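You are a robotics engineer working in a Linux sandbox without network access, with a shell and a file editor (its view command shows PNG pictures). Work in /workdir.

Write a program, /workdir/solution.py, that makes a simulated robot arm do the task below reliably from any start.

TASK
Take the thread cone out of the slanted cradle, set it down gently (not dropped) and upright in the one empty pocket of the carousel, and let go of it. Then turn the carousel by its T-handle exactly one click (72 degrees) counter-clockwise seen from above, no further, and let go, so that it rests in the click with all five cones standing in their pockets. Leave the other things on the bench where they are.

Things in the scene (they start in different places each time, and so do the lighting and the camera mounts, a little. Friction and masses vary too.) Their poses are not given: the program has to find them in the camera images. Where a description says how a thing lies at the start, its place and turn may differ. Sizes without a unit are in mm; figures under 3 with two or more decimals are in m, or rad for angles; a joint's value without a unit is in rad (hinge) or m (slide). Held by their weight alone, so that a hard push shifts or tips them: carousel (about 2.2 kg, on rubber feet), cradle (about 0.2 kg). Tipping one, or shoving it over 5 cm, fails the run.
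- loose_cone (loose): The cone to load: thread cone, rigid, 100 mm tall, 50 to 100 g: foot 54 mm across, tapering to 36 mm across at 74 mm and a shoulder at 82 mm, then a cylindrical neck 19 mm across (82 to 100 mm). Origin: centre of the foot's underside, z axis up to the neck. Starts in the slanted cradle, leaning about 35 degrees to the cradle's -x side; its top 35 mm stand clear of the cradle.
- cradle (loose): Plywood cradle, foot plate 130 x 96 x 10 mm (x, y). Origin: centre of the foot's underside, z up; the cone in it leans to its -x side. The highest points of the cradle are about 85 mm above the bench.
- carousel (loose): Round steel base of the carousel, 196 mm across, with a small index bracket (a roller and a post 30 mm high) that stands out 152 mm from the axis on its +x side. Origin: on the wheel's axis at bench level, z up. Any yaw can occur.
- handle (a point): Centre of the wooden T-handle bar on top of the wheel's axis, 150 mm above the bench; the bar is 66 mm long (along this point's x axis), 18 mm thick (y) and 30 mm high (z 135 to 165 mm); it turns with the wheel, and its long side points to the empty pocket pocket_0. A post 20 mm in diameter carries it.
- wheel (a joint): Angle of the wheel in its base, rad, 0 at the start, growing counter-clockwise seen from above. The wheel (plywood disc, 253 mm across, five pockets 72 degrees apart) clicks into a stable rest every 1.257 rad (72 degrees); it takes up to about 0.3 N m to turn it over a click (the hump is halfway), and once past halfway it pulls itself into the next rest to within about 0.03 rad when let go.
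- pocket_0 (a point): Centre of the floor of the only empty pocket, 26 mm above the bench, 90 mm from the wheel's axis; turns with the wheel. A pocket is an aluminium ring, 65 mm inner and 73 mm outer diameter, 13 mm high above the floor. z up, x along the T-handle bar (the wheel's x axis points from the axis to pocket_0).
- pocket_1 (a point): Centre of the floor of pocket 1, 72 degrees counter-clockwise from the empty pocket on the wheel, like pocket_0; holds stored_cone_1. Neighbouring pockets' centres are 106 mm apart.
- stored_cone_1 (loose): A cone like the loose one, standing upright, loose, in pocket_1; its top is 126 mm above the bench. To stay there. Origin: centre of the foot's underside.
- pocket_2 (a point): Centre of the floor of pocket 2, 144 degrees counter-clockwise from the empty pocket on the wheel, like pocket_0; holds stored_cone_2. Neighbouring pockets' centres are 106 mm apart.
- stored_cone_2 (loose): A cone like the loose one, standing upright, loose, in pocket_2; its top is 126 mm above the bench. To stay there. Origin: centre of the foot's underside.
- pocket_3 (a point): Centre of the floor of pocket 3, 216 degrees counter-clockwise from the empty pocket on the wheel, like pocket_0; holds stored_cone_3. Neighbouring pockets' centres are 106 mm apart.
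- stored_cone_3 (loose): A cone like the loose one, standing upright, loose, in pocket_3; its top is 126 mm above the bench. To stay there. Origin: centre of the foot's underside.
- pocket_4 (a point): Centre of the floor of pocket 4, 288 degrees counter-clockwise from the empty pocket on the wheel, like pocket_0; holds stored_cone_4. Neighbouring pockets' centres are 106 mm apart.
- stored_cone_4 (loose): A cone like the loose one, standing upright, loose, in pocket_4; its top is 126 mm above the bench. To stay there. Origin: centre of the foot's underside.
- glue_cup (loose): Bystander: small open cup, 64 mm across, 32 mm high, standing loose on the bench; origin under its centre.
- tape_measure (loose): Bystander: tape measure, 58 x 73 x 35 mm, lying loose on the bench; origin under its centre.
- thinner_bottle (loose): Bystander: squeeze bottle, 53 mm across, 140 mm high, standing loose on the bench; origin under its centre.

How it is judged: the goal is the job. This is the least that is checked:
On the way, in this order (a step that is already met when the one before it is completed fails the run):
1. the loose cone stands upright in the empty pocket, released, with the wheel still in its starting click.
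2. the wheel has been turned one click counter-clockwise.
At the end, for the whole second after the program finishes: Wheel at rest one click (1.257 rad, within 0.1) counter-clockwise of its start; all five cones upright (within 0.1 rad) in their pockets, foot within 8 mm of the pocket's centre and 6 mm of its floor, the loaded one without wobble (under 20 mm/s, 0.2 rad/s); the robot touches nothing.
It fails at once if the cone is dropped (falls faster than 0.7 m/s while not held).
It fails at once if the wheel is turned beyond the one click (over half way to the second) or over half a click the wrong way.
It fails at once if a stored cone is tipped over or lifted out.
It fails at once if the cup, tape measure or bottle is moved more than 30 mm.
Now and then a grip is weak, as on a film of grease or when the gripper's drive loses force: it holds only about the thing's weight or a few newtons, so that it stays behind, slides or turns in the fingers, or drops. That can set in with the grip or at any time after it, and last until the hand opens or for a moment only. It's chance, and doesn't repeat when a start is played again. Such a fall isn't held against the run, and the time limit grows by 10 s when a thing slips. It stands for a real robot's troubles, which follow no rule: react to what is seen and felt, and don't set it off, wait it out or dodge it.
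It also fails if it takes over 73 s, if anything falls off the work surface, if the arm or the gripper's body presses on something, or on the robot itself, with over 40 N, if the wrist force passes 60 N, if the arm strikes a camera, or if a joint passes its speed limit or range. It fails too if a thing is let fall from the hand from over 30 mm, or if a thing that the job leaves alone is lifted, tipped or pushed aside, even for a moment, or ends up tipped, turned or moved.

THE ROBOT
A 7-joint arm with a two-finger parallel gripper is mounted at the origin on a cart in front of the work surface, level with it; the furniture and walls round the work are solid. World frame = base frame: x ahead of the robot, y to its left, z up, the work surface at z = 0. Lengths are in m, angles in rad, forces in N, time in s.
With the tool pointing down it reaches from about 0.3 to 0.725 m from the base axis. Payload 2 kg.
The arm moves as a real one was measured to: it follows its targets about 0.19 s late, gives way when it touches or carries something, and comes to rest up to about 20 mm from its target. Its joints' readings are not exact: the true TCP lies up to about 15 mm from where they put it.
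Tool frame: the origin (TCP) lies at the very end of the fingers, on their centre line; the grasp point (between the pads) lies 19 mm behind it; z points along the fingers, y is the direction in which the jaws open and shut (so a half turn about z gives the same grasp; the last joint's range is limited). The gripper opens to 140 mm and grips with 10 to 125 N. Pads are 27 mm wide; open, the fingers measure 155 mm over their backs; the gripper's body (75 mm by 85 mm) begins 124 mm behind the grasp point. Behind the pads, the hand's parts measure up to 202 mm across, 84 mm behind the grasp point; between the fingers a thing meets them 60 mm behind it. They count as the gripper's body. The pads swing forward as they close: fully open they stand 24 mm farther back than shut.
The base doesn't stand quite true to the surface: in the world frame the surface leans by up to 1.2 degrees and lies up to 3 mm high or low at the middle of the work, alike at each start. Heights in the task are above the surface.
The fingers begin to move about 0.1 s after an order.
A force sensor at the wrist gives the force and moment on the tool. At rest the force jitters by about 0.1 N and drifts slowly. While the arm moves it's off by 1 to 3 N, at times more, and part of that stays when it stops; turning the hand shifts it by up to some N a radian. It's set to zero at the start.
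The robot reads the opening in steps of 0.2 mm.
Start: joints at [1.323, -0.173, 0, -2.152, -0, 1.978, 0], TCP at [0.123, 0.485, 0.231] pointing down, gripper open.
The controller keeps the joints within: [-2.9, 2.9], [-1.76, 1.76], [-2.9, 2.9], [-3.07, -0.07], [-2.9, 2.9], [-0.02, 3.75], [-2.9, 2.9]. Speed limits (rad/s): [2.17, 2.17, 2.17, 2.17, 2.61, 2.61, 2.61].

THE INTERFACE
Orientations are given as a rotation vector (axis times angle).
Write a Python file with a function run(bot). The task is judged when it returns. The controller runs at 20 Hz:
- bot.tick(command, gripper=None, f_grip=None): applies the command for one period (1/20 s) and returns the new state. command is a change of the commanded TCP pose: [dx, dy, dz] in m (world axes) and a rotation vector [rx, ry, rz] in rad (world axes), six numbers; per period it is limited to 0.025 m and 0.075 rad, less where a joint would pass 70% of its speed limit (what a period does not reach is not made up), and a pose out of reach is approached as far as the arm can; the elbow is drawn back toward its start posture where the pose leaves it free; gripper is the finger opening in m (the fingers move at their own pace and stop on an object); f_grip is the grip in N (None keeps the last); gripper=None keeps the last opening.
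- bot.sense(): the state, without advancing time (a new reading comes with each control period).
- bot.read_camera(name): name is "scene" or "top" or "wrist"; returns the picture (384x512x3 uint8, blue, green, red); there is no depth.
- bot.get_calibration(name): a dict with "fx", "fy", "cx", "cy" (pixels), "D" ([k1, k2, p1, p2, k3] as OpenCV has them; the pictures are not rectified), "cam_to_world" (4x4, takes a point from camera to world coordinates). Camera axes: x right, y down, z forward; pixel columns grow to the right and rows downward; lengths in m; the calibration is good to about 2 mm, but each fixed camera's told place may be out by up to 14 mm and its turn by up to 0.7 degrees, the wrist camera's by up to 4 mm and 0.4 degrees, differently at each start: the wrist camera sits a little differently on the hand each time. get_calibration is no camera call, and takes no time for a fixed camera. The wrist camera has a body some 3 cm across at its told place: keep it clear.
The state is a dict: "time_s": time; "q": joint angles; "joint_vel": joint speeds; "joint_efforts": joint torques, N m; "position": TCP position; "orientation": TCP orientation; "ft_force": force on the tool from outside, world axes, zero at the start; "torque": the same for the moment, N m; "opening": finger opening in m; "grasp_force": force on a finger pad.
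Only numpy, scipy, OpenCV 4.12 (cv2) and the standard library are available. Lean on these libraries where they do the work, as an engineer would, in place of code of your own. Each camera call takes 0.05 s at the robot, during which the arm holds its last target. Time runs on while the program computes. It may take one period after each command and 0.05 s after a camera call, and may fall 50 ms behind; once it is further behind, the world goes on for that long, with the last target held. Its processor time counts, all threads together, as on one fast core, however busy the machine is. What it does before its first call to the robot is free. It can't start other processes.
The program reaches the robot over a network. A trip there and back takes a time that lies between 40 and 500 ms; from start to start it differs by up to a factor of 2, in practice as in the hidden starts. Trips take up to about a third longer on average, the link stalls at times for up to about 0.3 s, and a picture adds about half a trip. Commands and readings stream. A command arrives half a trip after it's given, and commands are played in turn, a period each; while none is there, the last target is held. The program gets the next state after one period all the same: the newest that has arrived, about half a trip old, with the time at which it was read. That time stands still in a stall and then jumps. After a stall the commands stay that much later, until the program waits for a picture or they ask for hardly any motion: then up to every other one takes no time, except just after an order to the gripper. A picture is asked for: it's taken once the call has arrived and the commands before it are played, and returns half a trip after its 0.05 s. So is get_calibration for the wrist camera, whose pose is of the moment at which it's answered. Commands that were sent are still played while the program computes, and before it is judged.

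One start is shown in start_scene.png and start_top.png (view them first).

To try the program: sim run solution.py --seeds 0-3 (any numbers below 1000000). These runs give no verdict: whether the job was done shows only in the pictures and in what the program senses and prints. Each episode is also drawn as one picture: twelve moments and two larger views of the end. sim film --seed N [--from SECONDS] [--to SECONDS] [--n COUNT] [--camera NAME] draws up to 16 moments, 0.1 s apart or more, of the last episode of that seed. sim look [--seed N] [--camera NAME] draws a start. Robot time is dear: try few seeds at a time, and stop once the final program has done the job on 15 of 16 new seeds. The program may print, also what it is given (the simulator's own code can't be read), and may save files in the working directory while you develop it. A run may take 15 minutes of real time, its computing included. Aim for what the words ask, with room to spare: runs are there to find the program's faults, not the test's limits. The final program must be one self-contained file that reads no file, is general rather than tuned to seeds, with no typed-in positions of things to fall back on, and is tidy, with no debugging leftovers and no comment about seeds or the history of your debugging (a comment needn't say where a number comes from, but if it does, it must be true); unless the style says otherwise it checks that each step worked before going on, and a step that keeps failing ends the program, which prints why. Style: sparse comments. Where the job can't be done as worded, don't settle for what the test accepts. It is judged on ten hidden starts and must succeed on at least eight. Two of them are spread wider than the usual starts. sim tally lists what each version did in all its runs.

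View /workdir/start_scene.png

View /workdir/start_top.png

```bash
cd /workdir; ls -la; sim --help; sim run --help; sim look --help; sim film --help; nproc; python3 -V; python3 -c "import scipy,numpy;print(scipy.__version__,numpy.__version__)"
```

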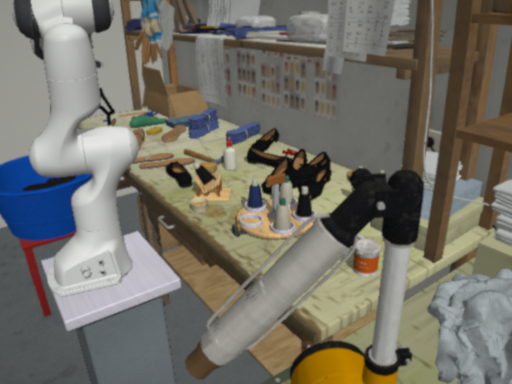

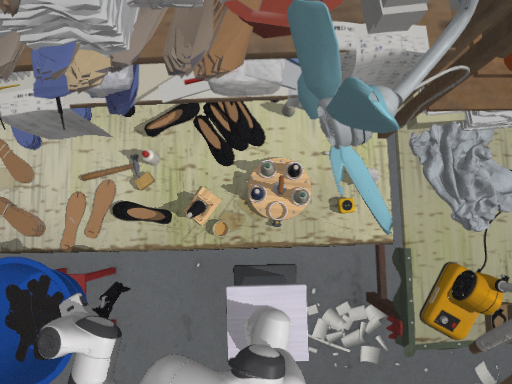

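```text
total 584
drwxr-xr-x  3 agent agent   4096 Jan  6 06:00 .
drwxr-xr-x 23 root  root    4096 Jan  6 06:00 ..
drwxr-xr-x  2 agent agent   4096 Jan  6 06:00 pics
-rw-r--r--  1 agent agent 260430 Jan  1  1970 start_scene.png
-rw-r--r--  1 agent agent 319869 Jan  1  1970 start_top.png
usage: sim [-h] {run,look,film,tally} ...

positional arguments:
  {run,look,film,tally}

options:
  -h, --help            show this help message and exit
usage: sim run [-h] [--seeds SEEDS] [--film] program

positional arguments:
  program

options:
  -h, --help     show this help message and exit
  --seeds SEEDS
  --film
usage: sim look [-h] [--seed SEED] [--camera CAMERA]

options:
  -h, --help       show this help message and exit
  --seed SEED
  --camera CAMERA
usage: sim film [-h] [--seed SEED] [--from START] [--to STOP] [--n N]
                [--camera CAMERA]

options:
  -h, --help       show this help message and exit
  --seed SEED
  --from START
  --to STOP
  --n N
  --camera CAMERA
4
Python 3.13.15
1.16.1 2.3.5
```

```bash
cd /workdir; for s in 0 1 2 3 4 5; do sim look --seed $s --camera top; done; sim look --seed 0 --camera wrist; sim look --seed 0; ls pics
cat > probe.py <<'E'
import numpy as np, cv2, pickle, time
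def run(bot):
    np.set_printoptions(precision=4,suppress=True)
    print(bot.sense())
    for n in ("scene","top","wrist"):
        print(n,bot.get_calibration(n), bot.sense()['time_s'])
        im=bot.read_camera(n); print(bot.sense()['time_s'])
    print([a for a in dir(bot) if not a.startswith('_')])
E
sim run probe.py --seeds 0
```

```text
picture: /workdir/pics/look_1.png
picture: /workdir/pics/look_2.png
picture: /workdir/pics/look_3.png
picture: /workdir/pics/look_4.png
picture: /workdir/pics/look_5.png
picture: /workdir/pics/look_6.png
picture: /workdir/pics/look_7.png
picture: /workdir/pics/look_8.png
look_1.png
look_2.png
look_3.png
look_4.png
look_5.png
look_6.png
look_7.png
look_8.png
seed 0: ran (1.89 s)
  peaks (forces smoothed over 0.04 s; joint_speed as a share of its limit): {'wrist_N': 0.06, 'joint_speed': 0.0}
  printed:
    {'time_s': 0.0, 'q': array([ 1.323 , -0.1707, -0.    , -2.1583,  0.    ,  1.978 ,  0.    ]), 'joint_vel': array([-0.0014, -0.0006, -0.0009,  0.0001,  0.0009,  0.0019,  0.    ]), 'joint_efforts': array([  0.2877, -27.2394,   0.2129,  24.933 ,   0.6498,   2.8362,
             0.0734]), 'position': array([0.1218, 0.4816, 0.2267]), 'orientation': array([ 2.4743,  1.9262, -0.0119]), 'ft_force': array([0., 0., 0.]), 'torque': array([-0.0014, -0.0009, -0.0021]), 'grasp_force': 0.0, 'opening': 0.14}
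    scene {'fx': 427.6766448510442, 'fy': 427.6766448510442, 'cx': 255.5010453145979, 'cy': 183.23896732984514, 'D': array([-0.1013,  0.    ,  0.    ,  0.    ,  0.    ]), 'cam_to_world': array([[ 0.8164, -0.2347,  0.5276, -0.2223],
           [-0.5767, -0.2845,  0.7658, -1.0541],
           [-0.0296, -0.9295, -0.3677,  0.6256],
           [ 0.    ,  0.    ,  0.    ,  1.    ]])} 0.0
    0.125
    top {'fx': 357.7200645829793, 'fy': 357.7200645829793, 'cx': 257.2259751626238, 'cy': 192.586226716341, 'D': array([-0.0719,  0.    ,  0.    ,  0.    ,  0.    ]), 'cam_to_world': array([[-0.0029, -0.994 ,  0.1096,  0.3854],
           [-0.9999,  0.0041,  0.0104,  0.0184],
           [-0.0108, -0.1096, -0.9939,  1.4232],
           [ 0.    ,  0.    ,  0.    ,  1.    ]])} 0.125
    0.2667
    wrist {'fx': 306.9434525821762, 'fy': 306.9434525821762, 'cx': 254.12428210171282, 'cy': 188.33968951913, 'D': array([-0.0674,  0.    ,  0.    ,  0.    ,  0.    ]), 'cam_to_world': array([[-0.9694,  0.2407,  0.0484,  0.1209],
           [ 0.2455,  0.951 ,  0.1879,  0.4136],
           [-0.0008,  0.194 , -0.981 ,  0.4524],
           [ 0.    ,  0.    ,  0.    ,  1.    ]])} 0.3917
    0.5417
    ['PlanningError', 'get_calibration', 'read_camera', 'sense', 'tick']
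1 run
```

```bash
cd /workdir; python3 -c "
import cv2,numpy as np
ims=[cv2.imread(f'pics/look_{i}.png') for i in range(1,9)]
print([i.shape for i in ims])
cv2.imwrite('m.png',np.vstack([np.hstack([cv2.resize(i[80:280,120:420],None,fx=2.2,fy=2.2,interpolation=cv2.INTER_CUBIC) for i in ims[k:k+2]]) for k in (0,2,4)]))
cv2.imwrite('m2.png',np.hstack(ims[6:]))
"
```

View /workdir/m.png

View /workdir/m2.png

```text
[(384, 512, 3), (384, 512, 3), (384, 512, 3), (384, 512, 3), (384, 512, 3), (384, 512, 3), (384, 512, 3), (384, 512, 3)]
```

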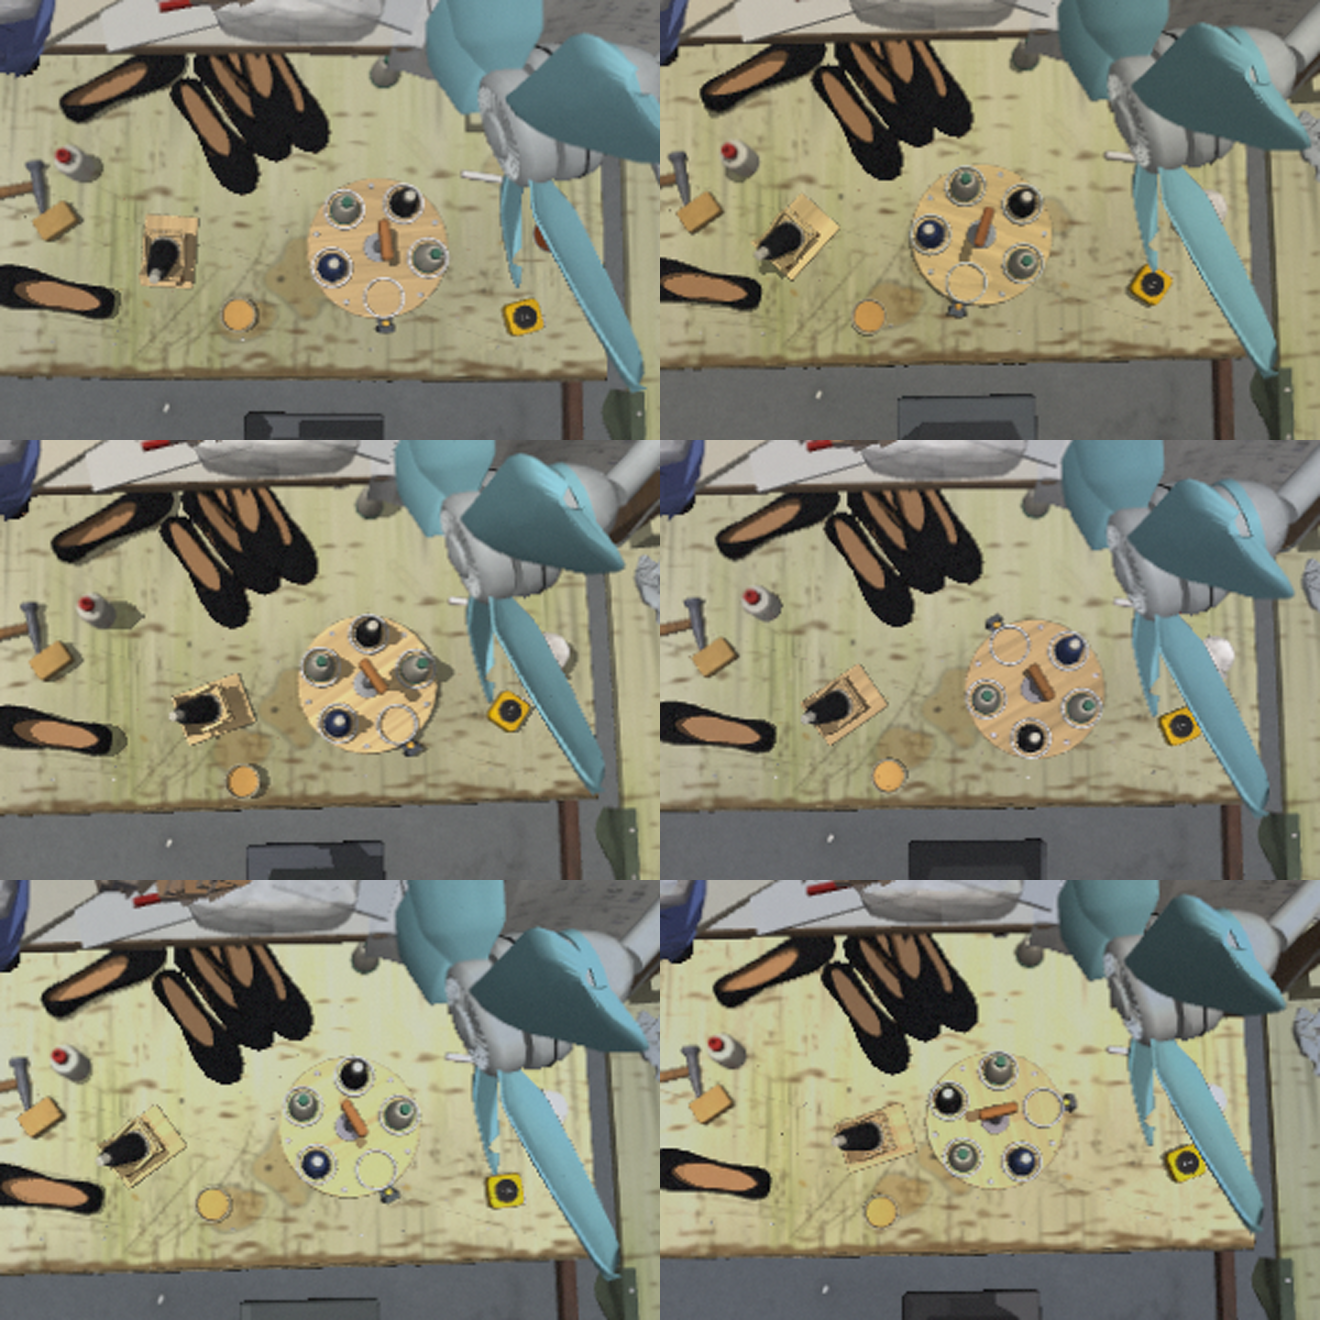

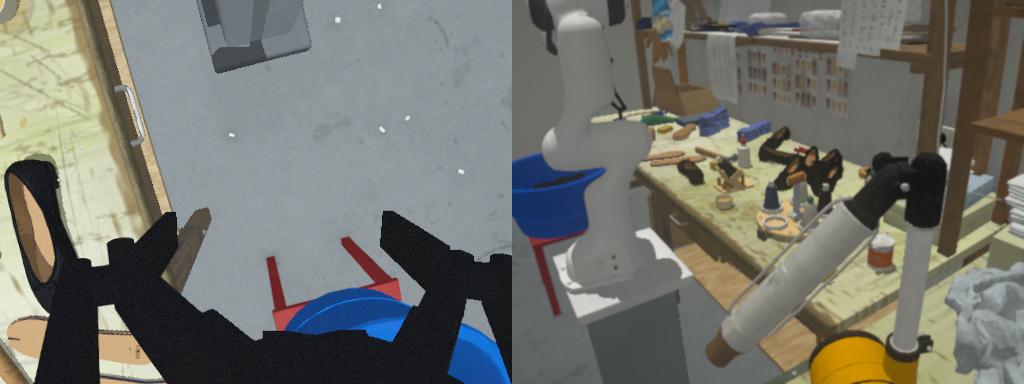

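```bash
cd /workdir; for s in $(seq 6 35); do sim look --seed $s --camera top >/dev/null; done; python3 -c "
import cv2,numpy as np
ims=[cv2.imread(f'pics/look_{i}.png') for i in range(9,39)]
cv2.imwrite('m.png',np.vstack([np.hstack([cv2.resize(i[120:260,130:380],None,fx=1.5,fy=1.5,interpolation=cv2.INTER_CUBIC) for i in ims[k:k+5]]) for k in range(0,30,5)]))
"
```

View /workdir/m.png

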